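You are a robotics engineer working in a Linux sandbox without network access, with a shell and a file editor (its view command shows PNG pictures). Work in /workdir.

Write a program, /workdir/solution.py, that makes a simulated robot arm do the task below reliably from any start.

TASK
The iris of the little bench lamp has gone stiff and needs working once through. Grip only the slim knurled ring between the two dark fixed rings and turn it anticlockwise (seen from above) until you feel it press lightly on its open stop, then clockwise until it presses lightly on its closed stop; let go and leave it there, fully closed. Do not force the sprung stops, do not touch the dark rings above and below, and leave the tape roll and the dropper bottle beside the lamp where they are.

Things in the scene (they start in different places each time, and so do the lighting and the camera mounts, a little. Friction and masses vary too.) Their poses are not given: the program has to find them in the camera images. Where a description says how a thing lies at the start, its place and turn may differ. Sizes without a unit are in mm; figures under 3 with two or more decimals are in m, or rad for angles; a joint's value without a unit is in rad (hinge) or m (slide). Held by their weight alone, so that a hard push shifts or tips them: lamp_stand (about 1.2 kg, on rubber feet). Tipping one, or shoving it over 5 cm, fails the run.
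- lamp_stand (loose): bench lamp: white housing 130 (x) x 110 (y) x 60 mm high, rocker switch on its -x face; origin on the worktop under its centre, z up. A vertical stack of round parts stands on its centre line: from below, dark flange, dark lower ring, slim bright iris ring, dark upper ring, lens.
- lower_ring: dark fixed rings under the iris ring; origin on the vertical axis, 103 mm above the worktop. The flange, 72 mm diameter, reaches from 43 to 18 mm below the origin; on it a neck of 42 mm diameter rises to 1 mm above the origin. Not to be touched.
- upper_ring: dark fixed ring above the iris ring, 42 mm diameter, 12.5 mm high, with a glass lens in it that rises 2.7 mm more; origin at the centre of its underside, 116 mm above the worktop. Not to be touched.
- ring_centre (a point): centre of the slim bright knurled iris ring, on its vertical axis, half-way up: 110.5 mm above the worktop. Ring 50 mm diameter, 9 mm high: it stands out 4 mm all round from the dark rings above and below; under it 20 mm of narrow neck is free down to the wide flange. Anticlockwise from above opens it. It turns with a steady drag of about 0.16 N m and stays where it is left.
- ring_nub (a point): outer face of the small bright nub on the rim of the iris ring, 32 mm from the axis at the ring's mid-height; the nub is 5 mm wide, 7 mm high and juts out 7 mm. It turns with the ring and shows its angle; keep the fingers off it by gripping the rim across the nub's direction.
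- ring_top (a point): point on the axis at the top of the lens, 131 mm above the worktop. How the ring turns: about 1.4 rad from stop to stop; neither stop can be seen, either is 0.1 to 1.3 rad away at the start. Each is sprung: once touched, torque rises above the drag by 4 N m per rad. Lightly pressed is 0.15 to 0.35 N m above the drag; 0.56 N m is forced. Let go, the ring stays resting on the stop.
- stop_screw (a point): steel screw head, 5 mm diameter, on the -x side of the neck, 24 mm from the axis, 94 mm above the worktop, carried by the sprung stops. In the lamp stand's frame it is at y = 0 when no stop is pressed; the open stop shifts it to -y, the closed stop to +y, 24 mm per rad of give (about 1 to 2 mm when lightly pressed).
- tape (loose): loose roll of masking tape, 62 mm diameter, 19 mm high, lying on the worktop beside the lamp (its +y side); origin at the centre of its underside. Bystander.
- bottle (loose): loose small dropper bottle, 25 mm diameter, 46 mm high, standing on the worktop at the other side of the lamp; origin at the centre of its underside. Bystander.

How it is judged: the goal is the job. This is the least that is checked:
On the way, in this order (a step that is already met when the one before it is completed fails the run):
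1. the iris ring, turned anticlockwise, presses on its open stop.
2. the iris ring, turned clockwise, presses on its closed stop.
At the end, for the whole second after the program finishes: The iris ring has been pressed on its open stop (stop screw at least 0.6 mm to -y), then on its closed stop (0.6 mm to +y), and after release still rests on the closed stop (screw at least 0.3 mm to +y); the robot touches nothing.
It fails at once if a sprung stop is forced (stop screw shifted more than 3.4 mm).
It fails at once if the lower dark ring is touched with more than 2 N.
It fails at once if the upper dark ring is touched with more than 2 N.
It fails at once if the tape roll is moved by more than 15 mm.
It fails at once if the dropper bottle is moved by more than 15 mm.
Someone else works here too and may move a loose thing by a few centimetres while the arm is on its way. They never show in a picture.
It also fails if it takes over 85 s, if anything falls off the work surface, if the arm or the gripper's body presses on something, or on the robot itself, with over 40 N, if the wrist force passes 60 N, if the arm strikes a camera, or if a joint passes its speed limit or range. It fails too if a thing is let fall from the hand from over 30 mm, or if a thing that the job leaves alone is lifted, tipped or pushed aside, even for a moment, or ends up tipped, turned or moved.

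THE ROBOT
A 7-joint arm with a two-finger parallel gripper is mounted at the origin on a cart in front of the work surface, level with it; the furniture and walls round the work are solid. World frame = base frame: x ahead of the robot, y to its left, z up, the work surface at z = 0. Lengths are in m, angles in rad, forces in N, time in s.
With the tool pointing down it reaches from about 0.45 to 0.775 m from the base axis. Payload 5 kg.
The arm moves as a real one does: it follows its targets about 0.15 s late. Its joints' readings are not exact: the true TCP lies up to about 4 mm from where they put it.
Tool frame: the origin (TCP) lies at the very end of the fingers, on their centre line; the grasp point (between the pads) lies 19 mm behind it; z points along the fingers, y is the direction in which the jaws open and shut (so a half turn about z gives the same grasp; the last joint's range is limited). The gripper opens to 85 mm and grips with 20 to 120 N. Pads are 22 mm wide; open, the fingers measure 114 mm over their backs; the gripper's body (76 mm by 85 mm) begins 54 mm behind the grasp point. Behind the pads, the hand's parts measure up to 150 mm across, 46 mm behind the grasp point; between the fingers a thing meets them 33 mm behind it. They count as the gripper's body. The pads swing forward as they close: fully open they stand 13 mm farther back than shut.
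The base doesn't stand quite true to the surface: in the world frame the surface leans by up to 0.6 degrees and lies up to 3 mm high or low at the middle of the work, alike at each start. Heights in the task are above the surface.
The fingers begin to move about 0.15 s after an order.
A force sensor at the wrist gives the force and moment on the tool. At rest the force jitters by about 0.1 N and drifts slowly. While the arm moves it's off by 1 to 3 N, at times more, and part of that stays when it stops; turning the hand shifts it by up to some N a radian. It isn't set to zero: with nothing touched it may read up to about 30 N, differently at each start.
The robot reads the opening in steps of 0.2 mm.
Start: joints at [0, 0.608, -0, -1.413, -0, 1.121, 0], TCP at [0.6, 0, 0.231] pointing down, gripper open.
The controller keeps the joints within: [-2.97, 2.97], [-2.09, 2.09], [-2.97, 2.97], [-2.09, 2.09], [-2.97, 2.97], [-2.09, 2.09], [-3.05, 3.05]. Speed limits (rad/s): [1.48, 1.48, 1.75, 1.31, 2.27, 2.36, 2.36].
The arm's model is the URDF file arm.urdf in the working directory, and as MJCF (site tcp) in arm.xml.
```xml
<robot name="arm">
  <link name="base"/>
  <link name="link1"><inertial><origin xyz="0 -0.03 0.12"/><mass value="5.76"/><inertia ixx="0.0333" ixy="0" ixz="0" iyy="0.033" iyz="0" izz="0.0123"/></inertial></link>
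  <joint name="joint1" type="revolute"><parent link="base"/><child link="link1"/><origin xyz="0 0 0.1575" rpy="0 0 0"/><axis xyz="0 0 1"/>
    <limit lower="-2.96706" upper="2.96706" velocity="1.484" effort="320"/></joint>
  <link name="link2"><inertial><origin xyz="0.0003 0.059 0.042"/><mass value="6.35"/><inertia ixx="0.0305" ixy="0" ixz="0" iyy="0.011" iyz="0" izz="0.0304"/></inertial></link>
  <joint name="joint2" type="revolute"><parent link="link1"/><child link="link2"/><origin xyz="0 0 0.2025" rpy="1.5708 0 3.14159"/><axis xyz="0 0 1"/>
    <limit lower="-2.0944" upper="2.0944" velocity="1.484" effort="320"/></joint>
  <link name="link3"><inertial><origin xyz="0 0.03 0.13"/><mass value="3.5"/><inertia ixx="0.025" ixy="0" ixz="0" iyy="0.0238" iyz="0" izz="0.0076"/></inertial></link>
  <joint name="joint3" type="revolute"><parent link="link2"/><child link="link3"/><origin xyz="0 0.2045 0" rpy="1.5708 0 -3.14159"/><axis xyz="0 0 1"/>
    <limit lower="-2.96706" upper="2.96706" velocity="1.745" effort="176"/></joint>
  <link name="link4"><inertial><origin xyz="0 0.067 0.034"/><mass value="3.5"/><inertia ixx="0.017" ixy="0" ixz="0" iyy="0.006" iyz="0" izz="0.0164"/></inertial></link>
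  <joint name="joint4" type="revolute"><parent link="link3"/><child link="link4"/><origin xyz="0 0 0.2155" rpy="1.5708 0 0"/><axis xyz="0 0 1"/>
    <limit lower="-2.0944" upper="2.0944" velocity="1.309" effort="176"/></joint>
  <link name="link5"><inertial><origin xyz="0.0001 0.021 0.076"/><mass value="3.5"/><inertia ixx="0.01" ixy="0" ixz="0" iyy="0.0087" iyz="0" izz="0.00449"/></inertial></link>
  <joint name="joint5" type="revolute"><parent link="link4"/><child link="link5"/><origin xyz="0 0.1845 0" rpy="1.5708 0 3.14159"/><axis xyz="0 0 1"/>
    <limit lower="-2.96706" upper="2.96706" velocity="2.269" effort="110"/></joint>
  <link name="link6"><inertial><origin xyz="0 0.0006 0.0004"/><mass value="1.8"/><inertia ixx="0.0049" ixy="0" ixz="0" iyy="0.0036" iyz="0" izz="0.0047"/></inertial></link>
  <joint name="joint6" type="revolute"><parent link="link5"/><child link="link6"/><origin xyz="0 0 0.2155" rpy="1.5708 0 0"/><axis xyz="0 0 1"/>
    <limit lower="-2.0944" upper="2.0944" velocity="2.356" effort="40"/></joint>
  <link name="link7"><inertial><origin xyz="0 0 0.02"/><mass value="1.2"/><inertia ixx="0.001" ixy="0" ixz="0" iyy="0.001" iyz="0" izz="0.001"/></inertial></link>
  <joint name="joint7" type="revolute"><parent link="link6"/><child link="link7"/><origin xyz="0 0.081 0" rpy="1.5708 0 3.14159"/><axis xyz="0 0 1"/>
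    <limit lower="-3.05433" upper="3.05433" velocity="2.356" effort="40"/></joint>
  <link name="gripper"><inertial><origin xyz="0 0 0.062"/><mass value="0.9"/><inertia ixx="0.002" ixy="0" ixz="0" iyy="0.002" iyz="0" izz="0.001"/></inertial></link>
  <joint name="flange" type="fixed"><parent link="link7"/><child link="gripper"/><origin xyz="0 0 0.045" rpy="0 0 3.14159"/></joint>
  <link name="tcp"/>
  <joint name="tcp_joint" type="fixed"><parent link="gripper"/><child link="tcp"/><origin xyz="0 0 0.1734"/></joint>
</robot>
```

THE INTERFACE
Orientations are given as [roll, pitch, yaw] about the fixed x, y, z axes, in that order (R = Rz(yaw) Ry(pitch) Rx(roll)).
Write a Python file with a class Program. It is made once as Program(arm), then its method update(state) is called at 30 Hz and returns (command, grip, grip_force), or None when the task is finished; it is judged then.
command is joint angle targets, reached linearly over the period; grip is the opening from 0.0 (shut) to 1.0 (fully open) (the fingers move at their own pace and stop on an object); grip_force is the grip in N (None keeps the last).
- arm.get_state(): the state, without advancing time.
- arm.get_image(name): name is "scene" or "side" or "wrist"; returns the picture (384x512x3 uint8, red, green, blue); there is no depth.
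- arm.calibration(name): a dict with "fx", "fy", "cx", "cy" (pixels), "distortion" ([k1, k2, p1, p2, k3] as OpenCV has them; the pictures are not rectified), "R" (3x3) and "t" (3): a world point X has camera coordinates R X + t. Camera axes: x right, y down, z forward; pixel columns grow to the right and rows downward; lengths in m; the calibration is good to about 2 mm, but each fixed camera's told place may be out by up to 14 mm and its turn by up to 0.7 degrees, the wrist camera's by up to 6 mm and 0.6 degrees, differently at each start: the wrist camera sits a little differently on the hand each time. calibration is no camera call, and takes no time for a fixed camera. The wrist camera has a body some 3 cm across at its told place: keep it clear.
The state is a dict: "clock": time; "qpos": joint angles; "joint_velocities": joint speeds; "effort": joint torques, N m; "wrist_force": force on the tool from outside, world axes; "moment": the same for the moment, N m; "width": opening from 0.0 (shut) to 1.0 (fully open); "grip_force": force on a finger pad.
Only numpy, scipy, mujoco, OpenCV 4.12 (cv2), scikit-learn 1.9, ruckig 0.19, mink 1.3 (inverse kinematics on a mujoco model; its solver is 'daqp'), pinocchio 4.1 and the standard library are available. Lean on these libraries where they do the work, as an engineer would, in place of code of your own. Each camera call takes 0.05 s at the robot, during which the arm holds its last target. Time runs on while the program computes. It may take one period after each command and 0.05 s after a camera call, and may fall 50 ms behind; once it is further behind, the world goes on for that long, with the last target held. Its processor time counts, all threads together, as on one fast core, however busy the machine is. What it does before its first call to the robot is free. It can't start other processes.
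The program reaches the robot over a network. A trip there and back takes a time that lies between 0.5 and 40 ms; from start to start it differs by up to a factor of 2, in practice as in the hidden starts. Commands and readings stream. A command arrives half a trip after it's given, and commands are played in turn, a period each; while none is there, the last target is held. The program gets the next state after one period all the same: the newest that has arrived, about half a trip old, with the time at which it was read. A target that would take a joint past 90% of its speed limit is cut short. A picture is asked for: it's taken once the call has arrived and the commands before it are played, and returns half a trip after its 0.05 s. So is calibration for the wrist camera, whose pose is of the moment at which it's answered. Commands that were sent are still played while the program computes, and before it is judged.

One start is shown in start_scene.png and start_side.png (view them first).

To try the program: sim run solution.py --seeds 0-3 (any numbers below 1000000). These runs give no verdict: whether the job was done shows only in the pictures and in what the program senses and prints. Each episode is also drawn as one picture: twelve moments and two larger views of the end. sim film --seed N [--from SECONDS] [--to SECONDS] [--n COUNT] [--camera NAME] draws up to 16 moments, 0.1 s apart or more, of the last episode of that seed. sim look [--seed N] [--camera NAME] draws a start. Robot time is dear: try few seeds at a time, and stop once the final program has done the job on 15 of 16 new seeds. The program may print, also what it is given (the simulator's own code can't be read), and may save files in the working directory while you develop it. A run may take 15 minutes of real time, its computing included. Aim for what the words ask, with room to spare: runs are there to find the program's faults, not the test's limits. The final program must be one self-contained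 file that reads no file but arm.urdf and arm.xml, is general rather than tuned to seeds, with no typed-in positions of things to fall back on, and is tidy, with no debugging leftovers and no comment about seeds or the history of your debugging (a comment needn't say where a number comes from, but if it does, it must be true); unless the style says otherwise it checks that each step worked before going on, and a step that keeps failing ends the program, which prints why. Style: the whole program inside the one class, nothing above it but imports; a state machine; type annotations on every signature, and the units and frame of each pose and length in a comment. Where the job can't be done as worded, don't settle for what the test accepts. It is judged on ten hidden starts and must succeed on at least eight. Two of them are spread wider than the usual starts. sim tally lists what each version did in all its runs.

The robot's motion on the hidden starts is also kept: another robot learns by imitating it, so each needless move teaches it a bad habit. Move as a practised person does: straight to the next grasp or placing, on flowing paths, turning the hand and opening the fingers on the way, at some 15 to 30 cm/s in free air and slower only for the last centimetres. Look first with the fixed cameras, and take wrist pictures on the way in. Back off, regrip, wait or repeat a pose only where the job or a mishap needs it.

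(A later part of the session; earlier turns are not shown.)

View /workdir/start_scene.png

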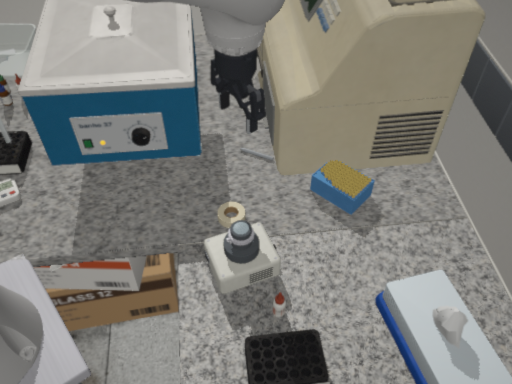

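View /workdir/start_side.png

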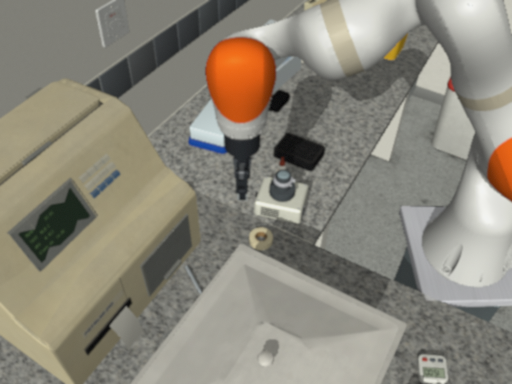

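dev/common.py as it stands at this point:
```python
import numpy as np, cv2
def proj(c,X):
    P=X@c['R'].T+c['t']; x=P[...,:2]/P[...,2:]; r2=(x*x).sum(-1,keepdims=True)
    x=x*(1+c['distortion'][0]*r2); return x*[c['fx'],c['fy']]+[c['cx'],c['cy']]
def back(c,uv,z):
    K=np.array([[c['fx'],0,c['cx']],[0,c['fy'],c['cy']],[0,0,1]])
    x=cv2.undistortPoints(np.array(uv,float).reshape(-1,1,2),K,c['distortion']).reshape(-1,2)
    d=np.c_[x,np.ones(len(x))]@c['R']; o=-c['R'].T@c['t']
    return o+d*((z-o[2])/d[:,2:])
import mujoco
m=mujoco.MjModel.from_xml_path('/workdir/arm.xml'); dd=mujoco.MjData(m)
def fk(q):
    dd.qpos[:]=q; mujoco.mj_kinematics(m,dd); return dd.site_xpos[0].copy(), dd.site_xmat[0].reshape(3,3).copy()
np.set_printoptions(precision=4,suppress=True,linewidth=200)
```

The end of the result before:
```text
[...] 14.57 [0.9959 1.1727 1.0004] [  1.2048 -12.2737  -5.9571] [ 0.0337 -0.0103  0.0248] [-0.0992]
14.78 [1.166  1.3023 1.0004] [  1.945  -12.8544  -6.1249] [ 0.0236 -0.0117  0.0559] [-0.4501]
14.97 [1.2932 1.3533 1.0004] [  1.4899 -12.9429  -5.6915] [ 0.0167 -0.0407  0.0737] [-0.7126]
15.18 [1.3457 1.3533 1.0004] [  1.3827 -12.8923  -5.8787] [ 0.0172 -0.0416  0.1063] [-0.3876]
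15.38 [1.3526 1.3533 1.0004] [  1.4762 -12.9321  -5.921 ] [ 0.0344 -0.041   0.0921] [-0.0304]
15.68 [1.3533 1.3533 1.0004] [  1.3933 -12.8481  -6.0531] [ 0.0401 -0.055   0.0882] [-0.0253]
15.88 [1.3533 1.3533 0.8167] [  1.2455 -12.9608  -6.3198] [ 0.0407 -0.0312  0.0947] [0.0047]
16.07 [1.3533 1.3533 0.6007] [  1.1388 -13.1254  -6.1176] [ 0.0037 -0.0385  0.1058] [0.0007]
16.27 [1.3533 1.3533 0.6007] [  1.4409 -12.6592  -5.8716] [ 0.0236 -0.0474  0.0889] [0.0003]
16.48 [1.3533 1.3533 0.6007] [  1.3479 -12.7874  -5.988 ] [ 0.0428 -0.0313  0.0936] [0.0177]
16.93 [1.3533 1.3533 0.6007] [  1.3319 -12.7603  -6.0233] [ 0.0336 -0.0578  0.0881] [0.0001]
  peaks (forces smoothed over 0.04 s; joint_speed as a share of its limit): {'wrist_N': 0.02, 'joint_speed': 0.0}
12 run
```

```bash
cd /workdir; python -c "
import pickle,glob,sys
sys.path.insert(0,'dev');from common import *
from scipy.spatial.transform import Rotation as Ro
D=[pickle.load(open(f,'rb')) for f in sorted(glob.glob('dev/start*'))]
for d in D:
    c=d['wrist'][1];x,R=fk(d['st']['qpos']); print(1000*R.T@(-c['R'].T@c['t']-x),Ro.from_matrix(R.T@c['R'].T).as_euler('xyz',True),c['fx'],c['cx'],c['distortion'],[-d[n][1]['R'].T@d[n][1]['t'] for n in ('scene','side')])
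    im=d['wrist'][0]
    for s in (-1,1):
        P=np.array([[.011,s*.0425,-.0505],[.011,s*.0425,-.013],[-.011,s*.0425,-.013],[-.011,s*.0425,-.0505]])
        im=im.copy();cv2.polylines(im,[np.int32(proj(c,x+P@R.T).round())],True,(255,0,0))
    d['wrist']=(im,c)
for n in ['scene','side','wrist']:
    im=[d[n][0] for d in D]
    cv2.imwrite('dev/%s.png'%n,np.vstack([np.hstack(im[i:i+3]) for i in (0,3,6,9)])[...,::-1])
"
```

View /workdir/dev/scene.png

View /workdir/dev/side.png

View /workdir/dev/wrist.png

```text
[  65.9928  -11.8681 -142.3497] [-15.2331  -0.0445  90.0636] 331.273052300696 254.8007160723619 [-0.0766  0.      0.      0.      0.    ] [array([ 0.1934, -0.653 ,  0.8809]), array([0.6022, 0.817 , 1.0693])]
[  65.9818  -11.8339 -142.3482] [-15.2332  -0.0455  90.0664] 331.273052300696 254.8007160723619 [-0.0766  0.      0.      0.      0.    ] [array([ 0.1665, -0.6675,  0.8868]), array([0.6095, 0.8169, 1.0658])]
[  65.9801  -11.8618 -142.3336] [-15.2356  -0.0428  90.061 ] 331.273052300696 254.8007160723619 [-0.0766  0.      0.      0.      0.    ] [array([ 0.1787, -0.654 ,  0.8915]), array([0.5838, 0.818 , 1.064 ])]
[  65.9703  -11.8687 -142.3094] [-15.2408  -0.0435  90.0607] 331.273052300696 254.8007160723619 [-0.0766  0.      0.      0.      0.    ] [array([ 0.1738, -0.6737,  0.8861]), array([0.5843, 0.8128, 1.0452])]
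[  65.9773  -11.8564 -142.3292] [-15.2367  -0.0438  90.0663] 331.273052300696 254.8007160723619 [-0.0766  0.      0.      0.      0.    ] [array([ 0.1844, -0.6455,  0.9098]), array([0.5908, 0.8156, 1.0701])]
[  65.9923  -11.8933 -142.3226] [-15.2347  -0.0466  90.0625] 331.273052300696 254.8007160723619 [-0.0766  0.      0.      0.      0.    ] [array([ 0.1935, -0.6389,  0.9101]), array([0.584 , 0.8154, 1.0757])]
[  65.9856  -11.8498 -142.3395] [-15.2367  -0.0438  90.0667] 331.273052300696 254.8007160723619 [-0.0766  0.      0.      0.      0.    ] [array([ 0.1845, -0.641 ,  0.8839]), array([0.6087, 0.806 , 1.0596])]
[  65.9997  -11.8876 -142.3637] [-15.2337  -0.0443  90.0617] 331.273052300696 254.8007160723619 [-0.0766  0.      0.      0.      0.    ] [array([ 0.1576, -0.6604,  0.8781]), array([0.5841, 0.7982, 1.0445])]
[  65.9756  -11.891  -142.3277] [-15.235   -0.0447  90.0587] 331.273052300696 254.8007160723619 [-0.0766  0.      0.      0.      0.    ] [array([ 0.1636, -0.6493,  0.9009]), array([0.6106, 0.8165, 1.0677])]
[  65.9704  -11.8636 -142.3477] [-15.2362  -0.0436  90.0641] 331.273052300696 254.8007160723619 [-0.0766  0.      0.      0.      0.    ] [array([ 0.1605, -0.6453,  0.8828]), array([0.5982, 0.8399, 1.0502])]
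[  65.9642  -11.8223 -142.2972] [-15.2398  -0.0449  90.068 ] 331.273052300696 254.8007160723619 [-0.0766  0.      0.      0.      0.    ] [array([ 0.1654, -0.6372,  0.8828]), array([0.6016, 0.7956, 1.0495])]
[  66.0107  -11.8651 -142.3759] [-15.2293  -0.045   90.0629] 331.273052300696 254.8007160723619 [-0.0766  0.      0.      0.      0.    ] [array([ 0.1597, -0.6477,  0.9009]), array([0.5924, 0.8094, 1.059 ])]
```

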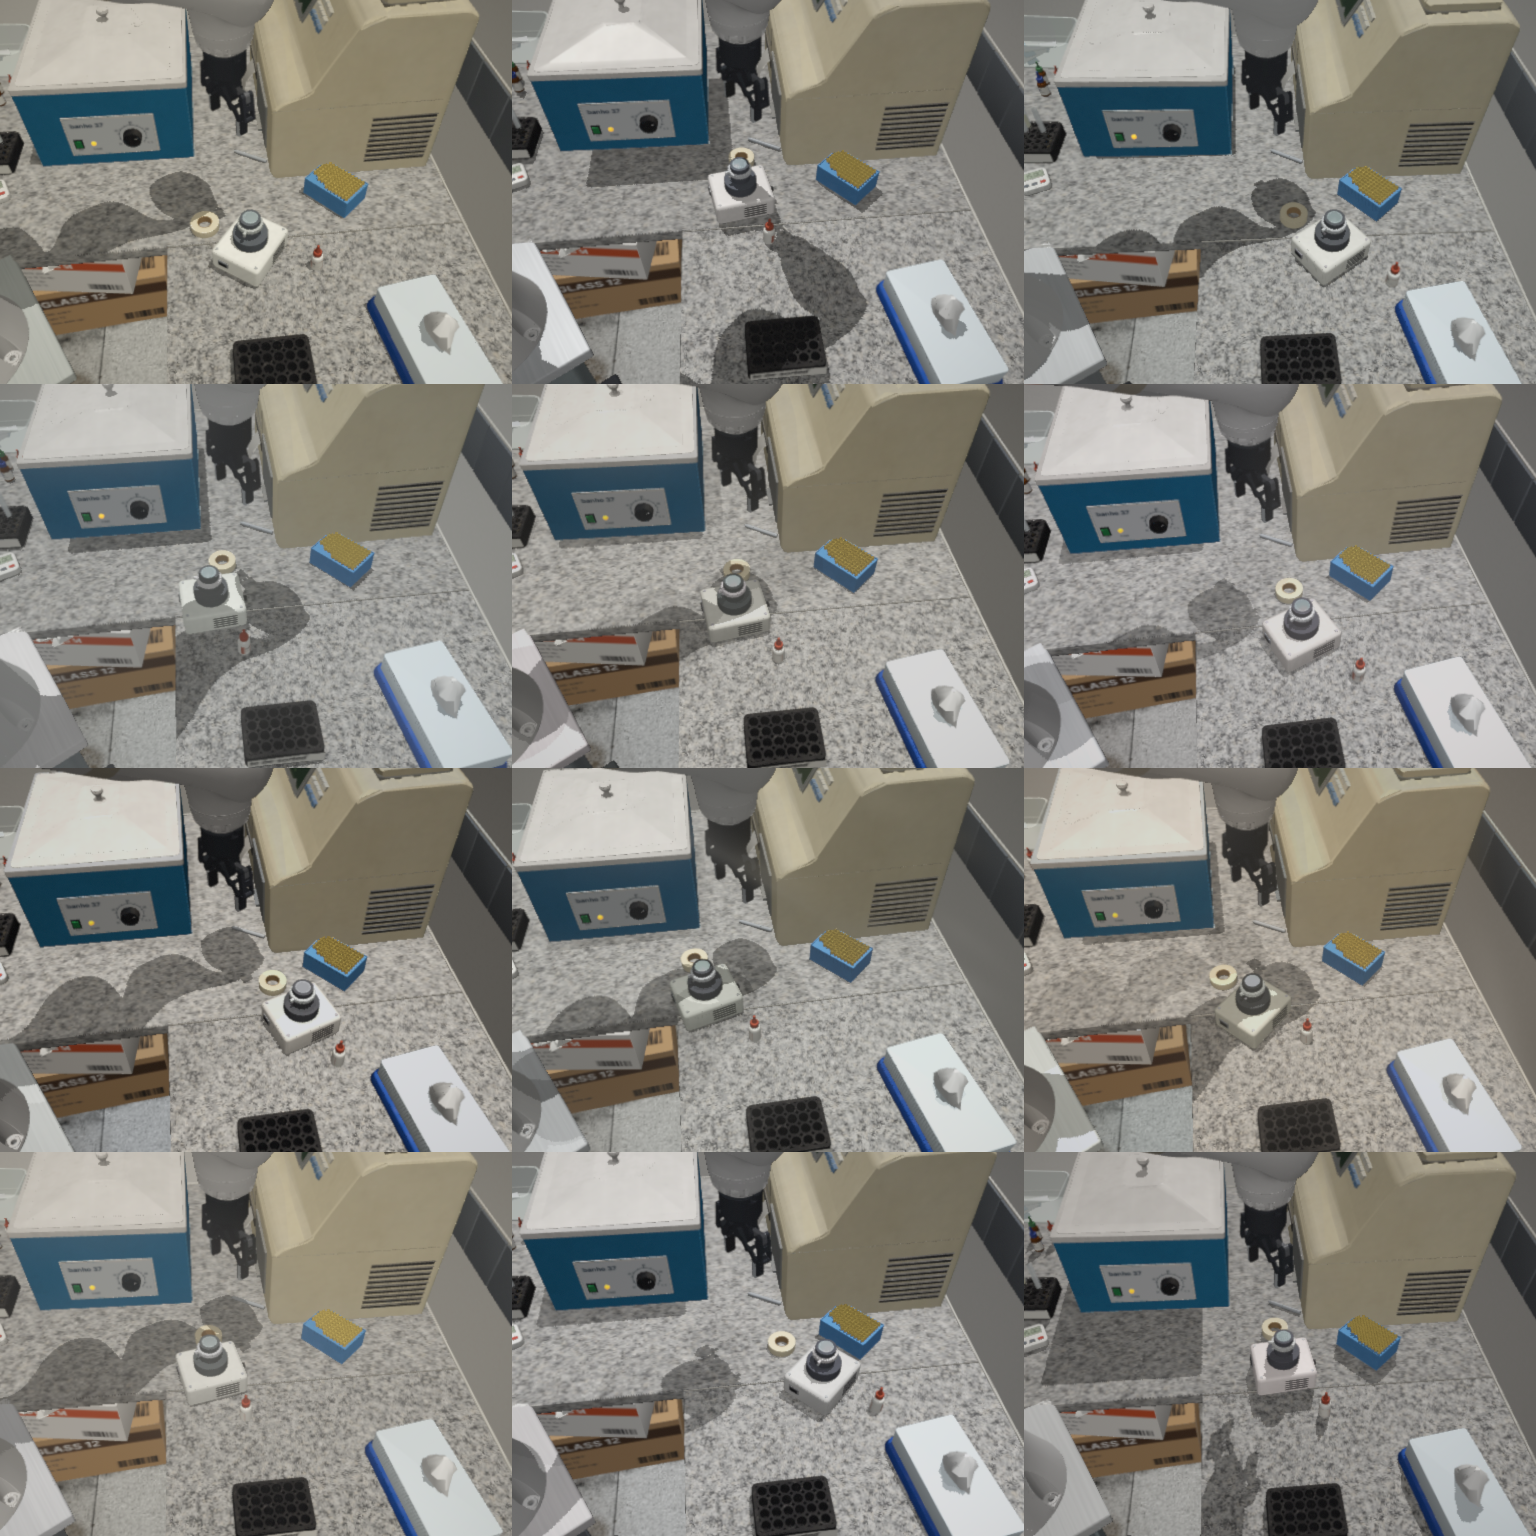

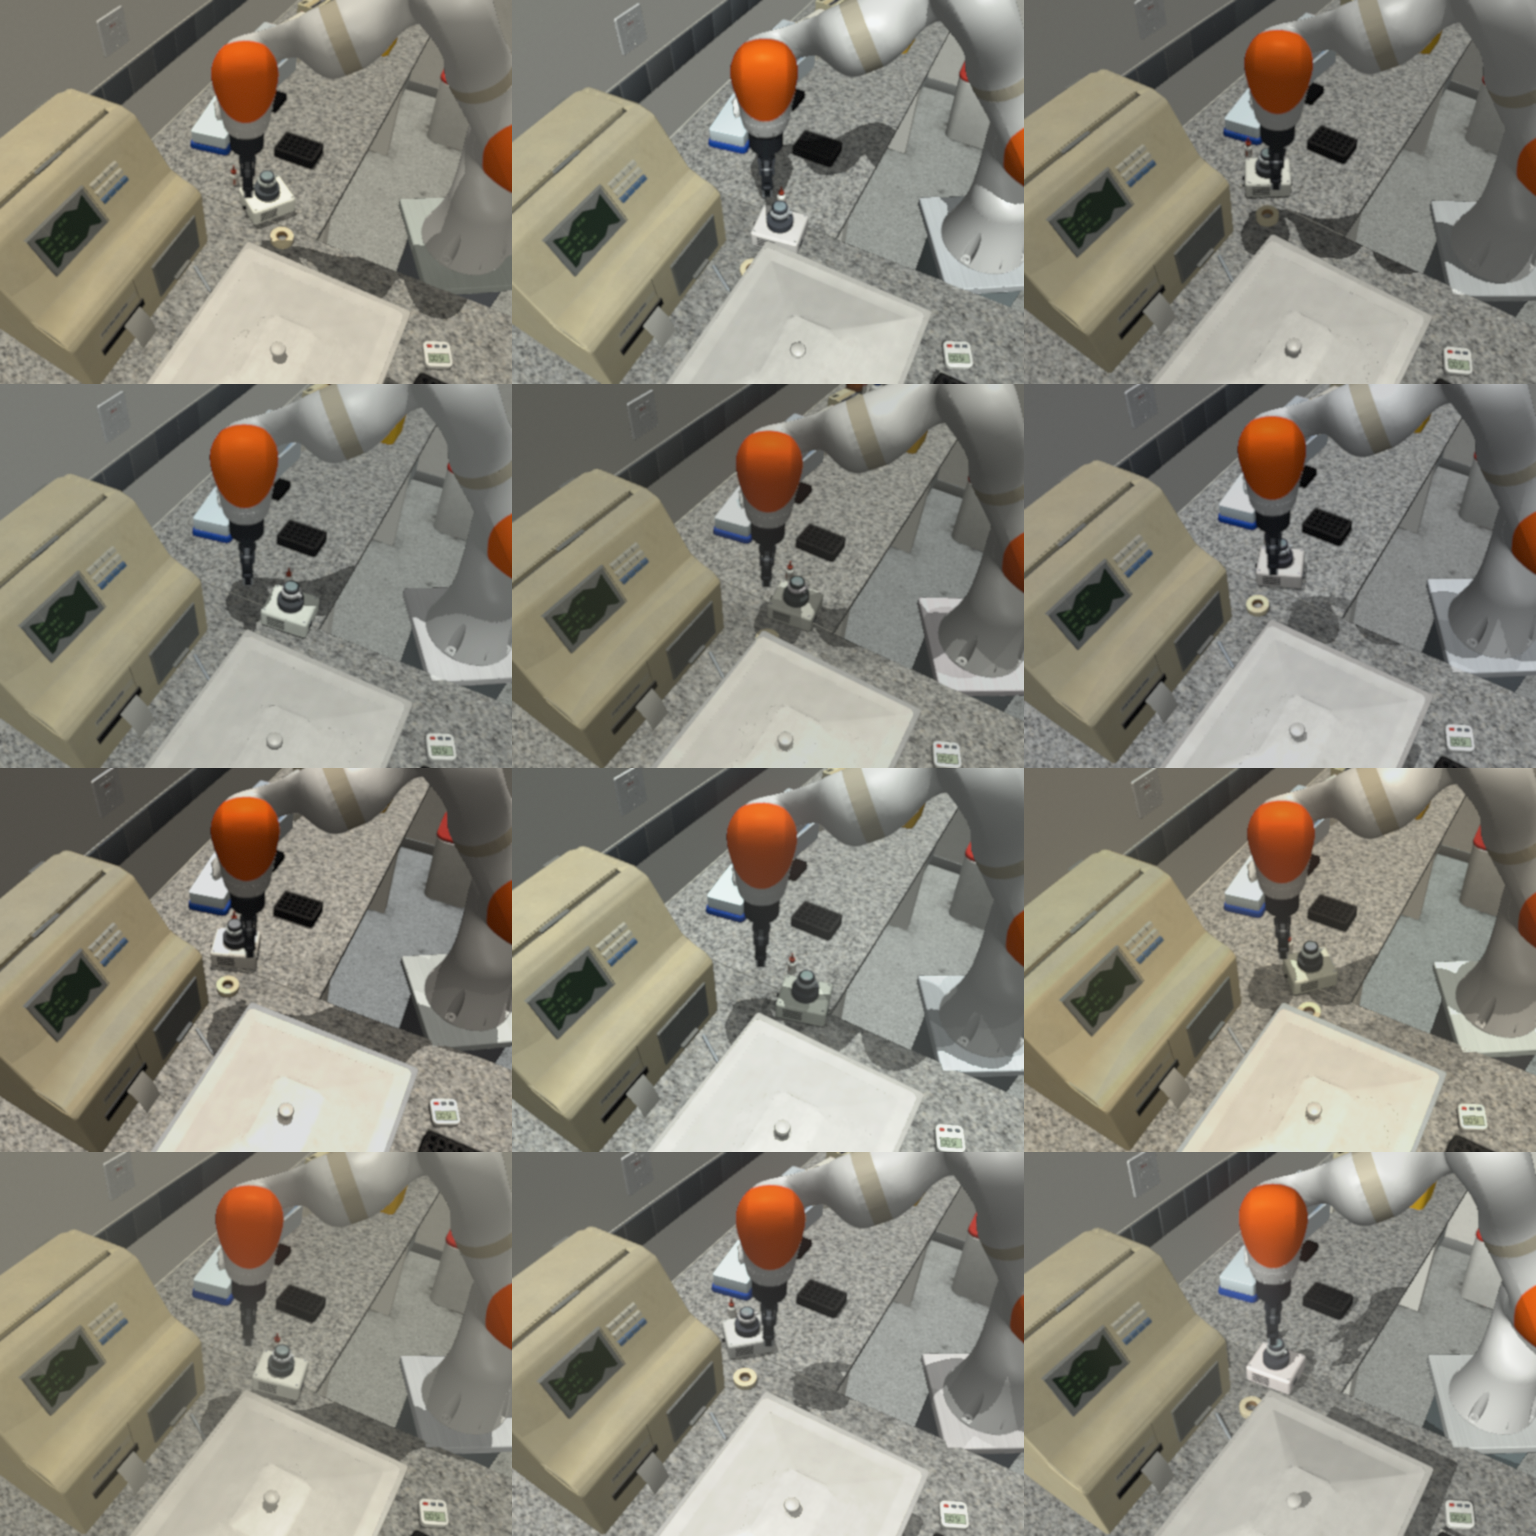

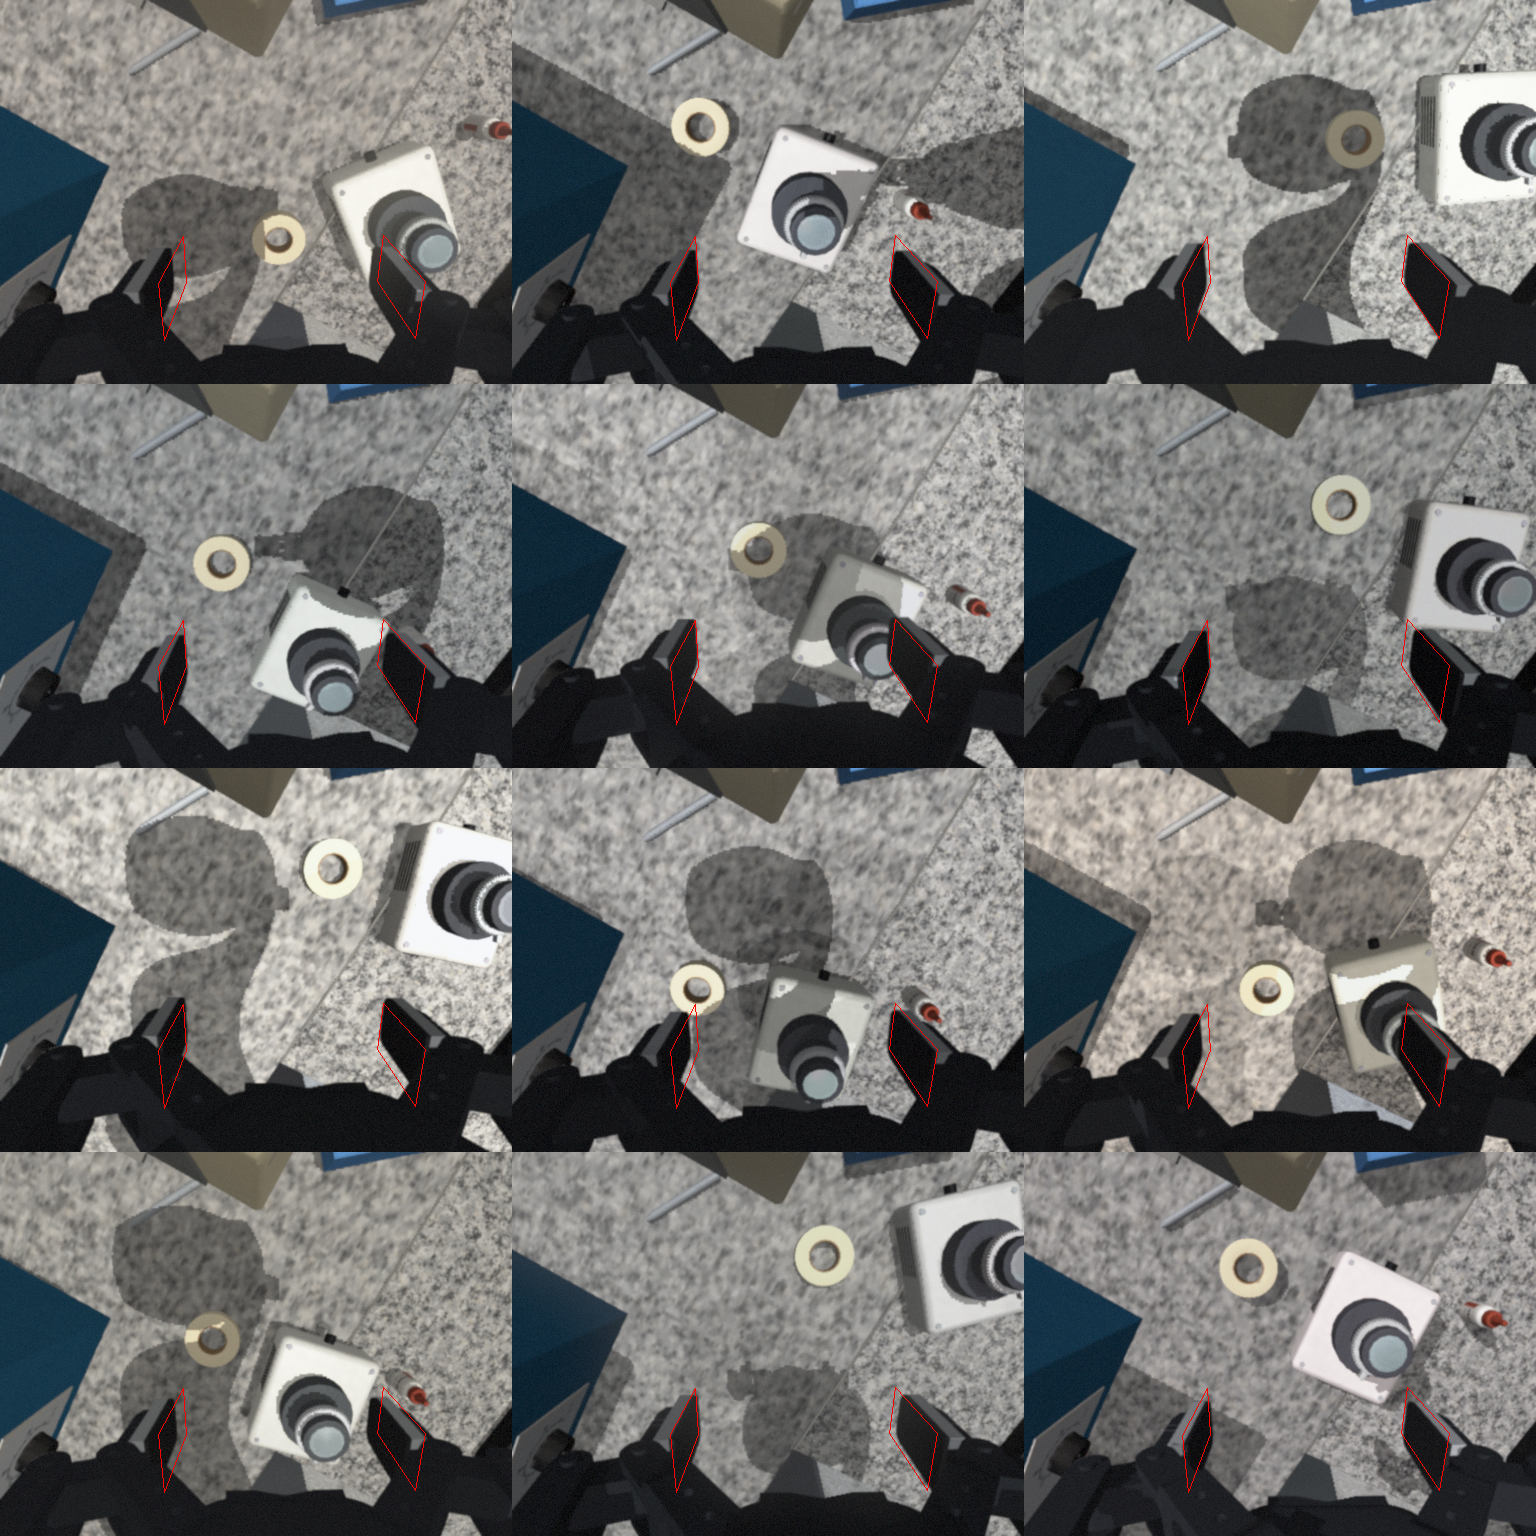

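```bash
cd /workdir; cat > dev/vis.py <<'E'
from common import *
import pickle,glob,time
A=np.linspace(0,2*np.pi,48,endpoint=False)
def circ(p,r,z,a=A): return p+np.c_[r*np.cos(a),r*np.sin(a),np.full(len(a),z)]
STACK=[(.050,.060,.060,200,200),(.036,.060,.085,55,75),(.021,.085,.104,55,75),(.025,.106,.115,130,170),(.021,.116,.1285,55,75),(.0155,.1285,.130,145,145)]
def template(c,p):
    allp=np.vstack([proj(c,circ(p,r,z1)) for r,_,z1,_,_ in STACK]); lo=np.floor(allp.min(0)); w,h=(np.ceil(allp.max(0))-lo+1).astype(int)
    t=np.full((h,w),150,np.uint8); m=np.zeros((h,w),np.uint8)
    for r,z0,z1,s,tp in STACK:
        a,b=[np.int32((proj(c,circ(p,r,z))-lo)*16) for z in (z0,z1)]
        hull=cv2.convexHull(np.vstack([a,b]))
        cv2.fillConvexPoly(t,hull,s,cv2.LINE_AA,4);cv2.fillConvexPoly(t,b,tp,cv2.LINE_AA,4);cv2.fillConvexPoly(m,hull,1,8,4)
    return np.log(cv2.GaussianBlur(t.astype('f'),(0,0),.8)+10),m.astype('f'),proj(c,p+[0,0,.11])-lo
def lg(im): return np.log(cv2.cvtColor(im,cv2.COLOR_RGB2GRAY).astype('f')+10)
def match(g,c,p):
    t,m,o=template(c,p); s=np.nan_to_num(cv2.matchTemplate(g,t,cv2.TM_CCOEFF_NORMED,mask=m),posinf=0,neginf=0)
    _,b,_,(u,v)=cv2.minMaxLoc(s[1:-1,1:-1]);u+=1;v+=1
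    f=lambda a:.5*(a[0]-a[2])/(a[0]-2*a[1]+a[2])
    q=back(c,np.array([u+f(s[v,u-1:u+2]),v+f(s[v-1:v+2,u])])+o,.11)[0]-[0,0,.11]
    cv2.circle(s,(u,v),20,0,-1)
    return q,b,s.max()
if __name__=='__main__':
  D=[pickle.load(open(f,'rb')) for f in sorted(glob.glob('start*'))]
  out=[]
  for n in ['scene','side']:
   for d in D:
    im,c=d[n];g=lg(im);p=back(c,[256,192],0.)[0];t=time.process_time()
    p,s0,n0=match(g,c,p);p,s,n1=match(g,c,p)
    a=np.radians(np.arange(0,360,3))
    S=lambda a:np.mean([cv2.remap(g,*proj(c,circ(p,r,.112,a)).astype('f').T[:,None],1)[0] for r in (.029,.031)],0)
    r=S(a)-np.maximum(S(a+.22),S(a-.22));k=r.argmax();r2=np.roll(r,-k)[8:-8].max()
    print(n,p,np.array([s0,n0,s,n1,time.process_time()-t]),k*3,r[k],r2)
    u=proj(c,p+[0,0,.1]);cr=cv2.resize(cv2.getRectSubPix(im,(64,64),tuple(u)),None,fx=4,fy=4,interpolation=2)
    cv2.circle(cr,np.int32((proj(c,circ(p,.04,.112,a[k:k+1]))[0]-u+32)*4),2,(255,0,0),-1);out.append(cr)
  cv2.imwrite('v.png',np.vstack([np.hstack(out[i:i+6]) for i in range(0,24,6)])[...,::-1])
E
cd dev; python vis.py
```

View /workdir/dev/v.png

```text
scene [ 0.5508 -0.1417 -0.    ] [0.9357 0.6511 0.9185 0.6499 0.1039] 216 0.53055143 0.1491723
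scene [ 0.561  -0.0164  0.    ] [0.8745 0.6616 0.861  0.6607 0.1105] 165 0.47961712 0.46636105
scene [ 0.6266 -0.198   0.    ] [0.9181 0.6246 0.9098 0.6484 0.0908] 189 0.64243984 0.17190504
scene [ 0.4913 -0.0505 -0.    ] [0.8957 0.6651 0.8809 0.6602 0.1003] 330 0.27221394 0.2274518
scene [ 0.5102 -0.081  -0.    ] [0.9164 0.6459 0.9204 0.6478 0.0932] 15 0.14976406 0.0871582
scene [ 0.5876 -0.1647 -0.    ] [0.9241 0.6402 0.9357 0.6422 0.0917] 192 0.6508808 0.09236002
scene [ 0.6343 -0.1931 -0.    ] [0.8883 0.6397 0.8973 0.6404 0.0937] 186 0.7721491 0.1172452
scene [ 0.4799 -0.0309 -0.    ] [0.8791 0.6387 0.8939 0.6412 0.0899] 18 0.29712582 0.28541327
scene [ 0.5351 -0.1138 -0.    ] [0.8886 0.648  0.9112 0.6422 0.0863] 189 0.44516182 0.16238785
scene [ 0.5205 -0.0384 -0.    ] [0.9373 0.6413 0.9343 0.6502 0.1056] 168 0.22505713 0.10050535
scene [ 0.6546 -0.1743 -0.    ] [0.891  0.6415 0.9165 0.6351 0.0952] 207 0.68320084 0.19985533
scene [ 0.5768 -0.0802 -0.    ] [0.9351 0.6425 0.8855 0.6464 0.1032] 150 0.2486515 0.20718765
side [ 0.5374 -0.1488 -0.    ] [0.8068 0.6992 0.735  0.6818 0.0922] 351 0.05249405 0.038305283
side [ 0.583  -0.0111 -0.    ] [0.954  0.6626 0.9116 0.6353 0.0918] 156 0.16666317 0.122838974
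side [ 0.2215 -0.8074 -0.    ] [0.651  0.6288 0.6901 0.6633 0.0915] 297 0.011646271 0.0067305565
side [ 0.4842 -0.0457 -0.    ] [0.9273 0.6499 0.8776 0.6347 0.0912] 132 0.28823853 0.10828495
side [ 0.5194 -0.0846 -0.    ] [0.8874 0.6587 0.8567 0.6523 0.0932] 264 0.08703184 0.07553959
side [ 0.5828 -0.172  -0.    ] [0.6697 0.6413 0.6708 0.6457 0.0935] 3 0.11893177 0.113471985
side [ 0.0602  0.2279 -0.    ] [0.633  0.623  0.7268 0.6749 0.0907] 195 0.18380737 0.01088953
side [ 0.4887 -0.032  -0.    ] [0.8738 0.6404 0.8299 0.6195 0.0903] 354 0.11638689 0.07692909
side [ 0.5125 -0.1361 -0.    ] [0.9164 0.6314 0.8936 0.6302 0.0937] 168 0.07512331 0.03330469
side [ 0.5104 -0.0365 -0.    ] [0.9673 0.6332 0.9264 0.6285 0.0924] 357 0.13285255 0.043540478
side [ 0.6617 -0.158  -0.    ] [0.806  0.6221 0.7856 0.6341 0.0907] 174 0.15029907 0.10022116
side [ 0.608  -0.0829 -0.    ] [0.8331 0.6516 0.8001 0.6376 0.0917] 138 0.29044294 0.06721115
```

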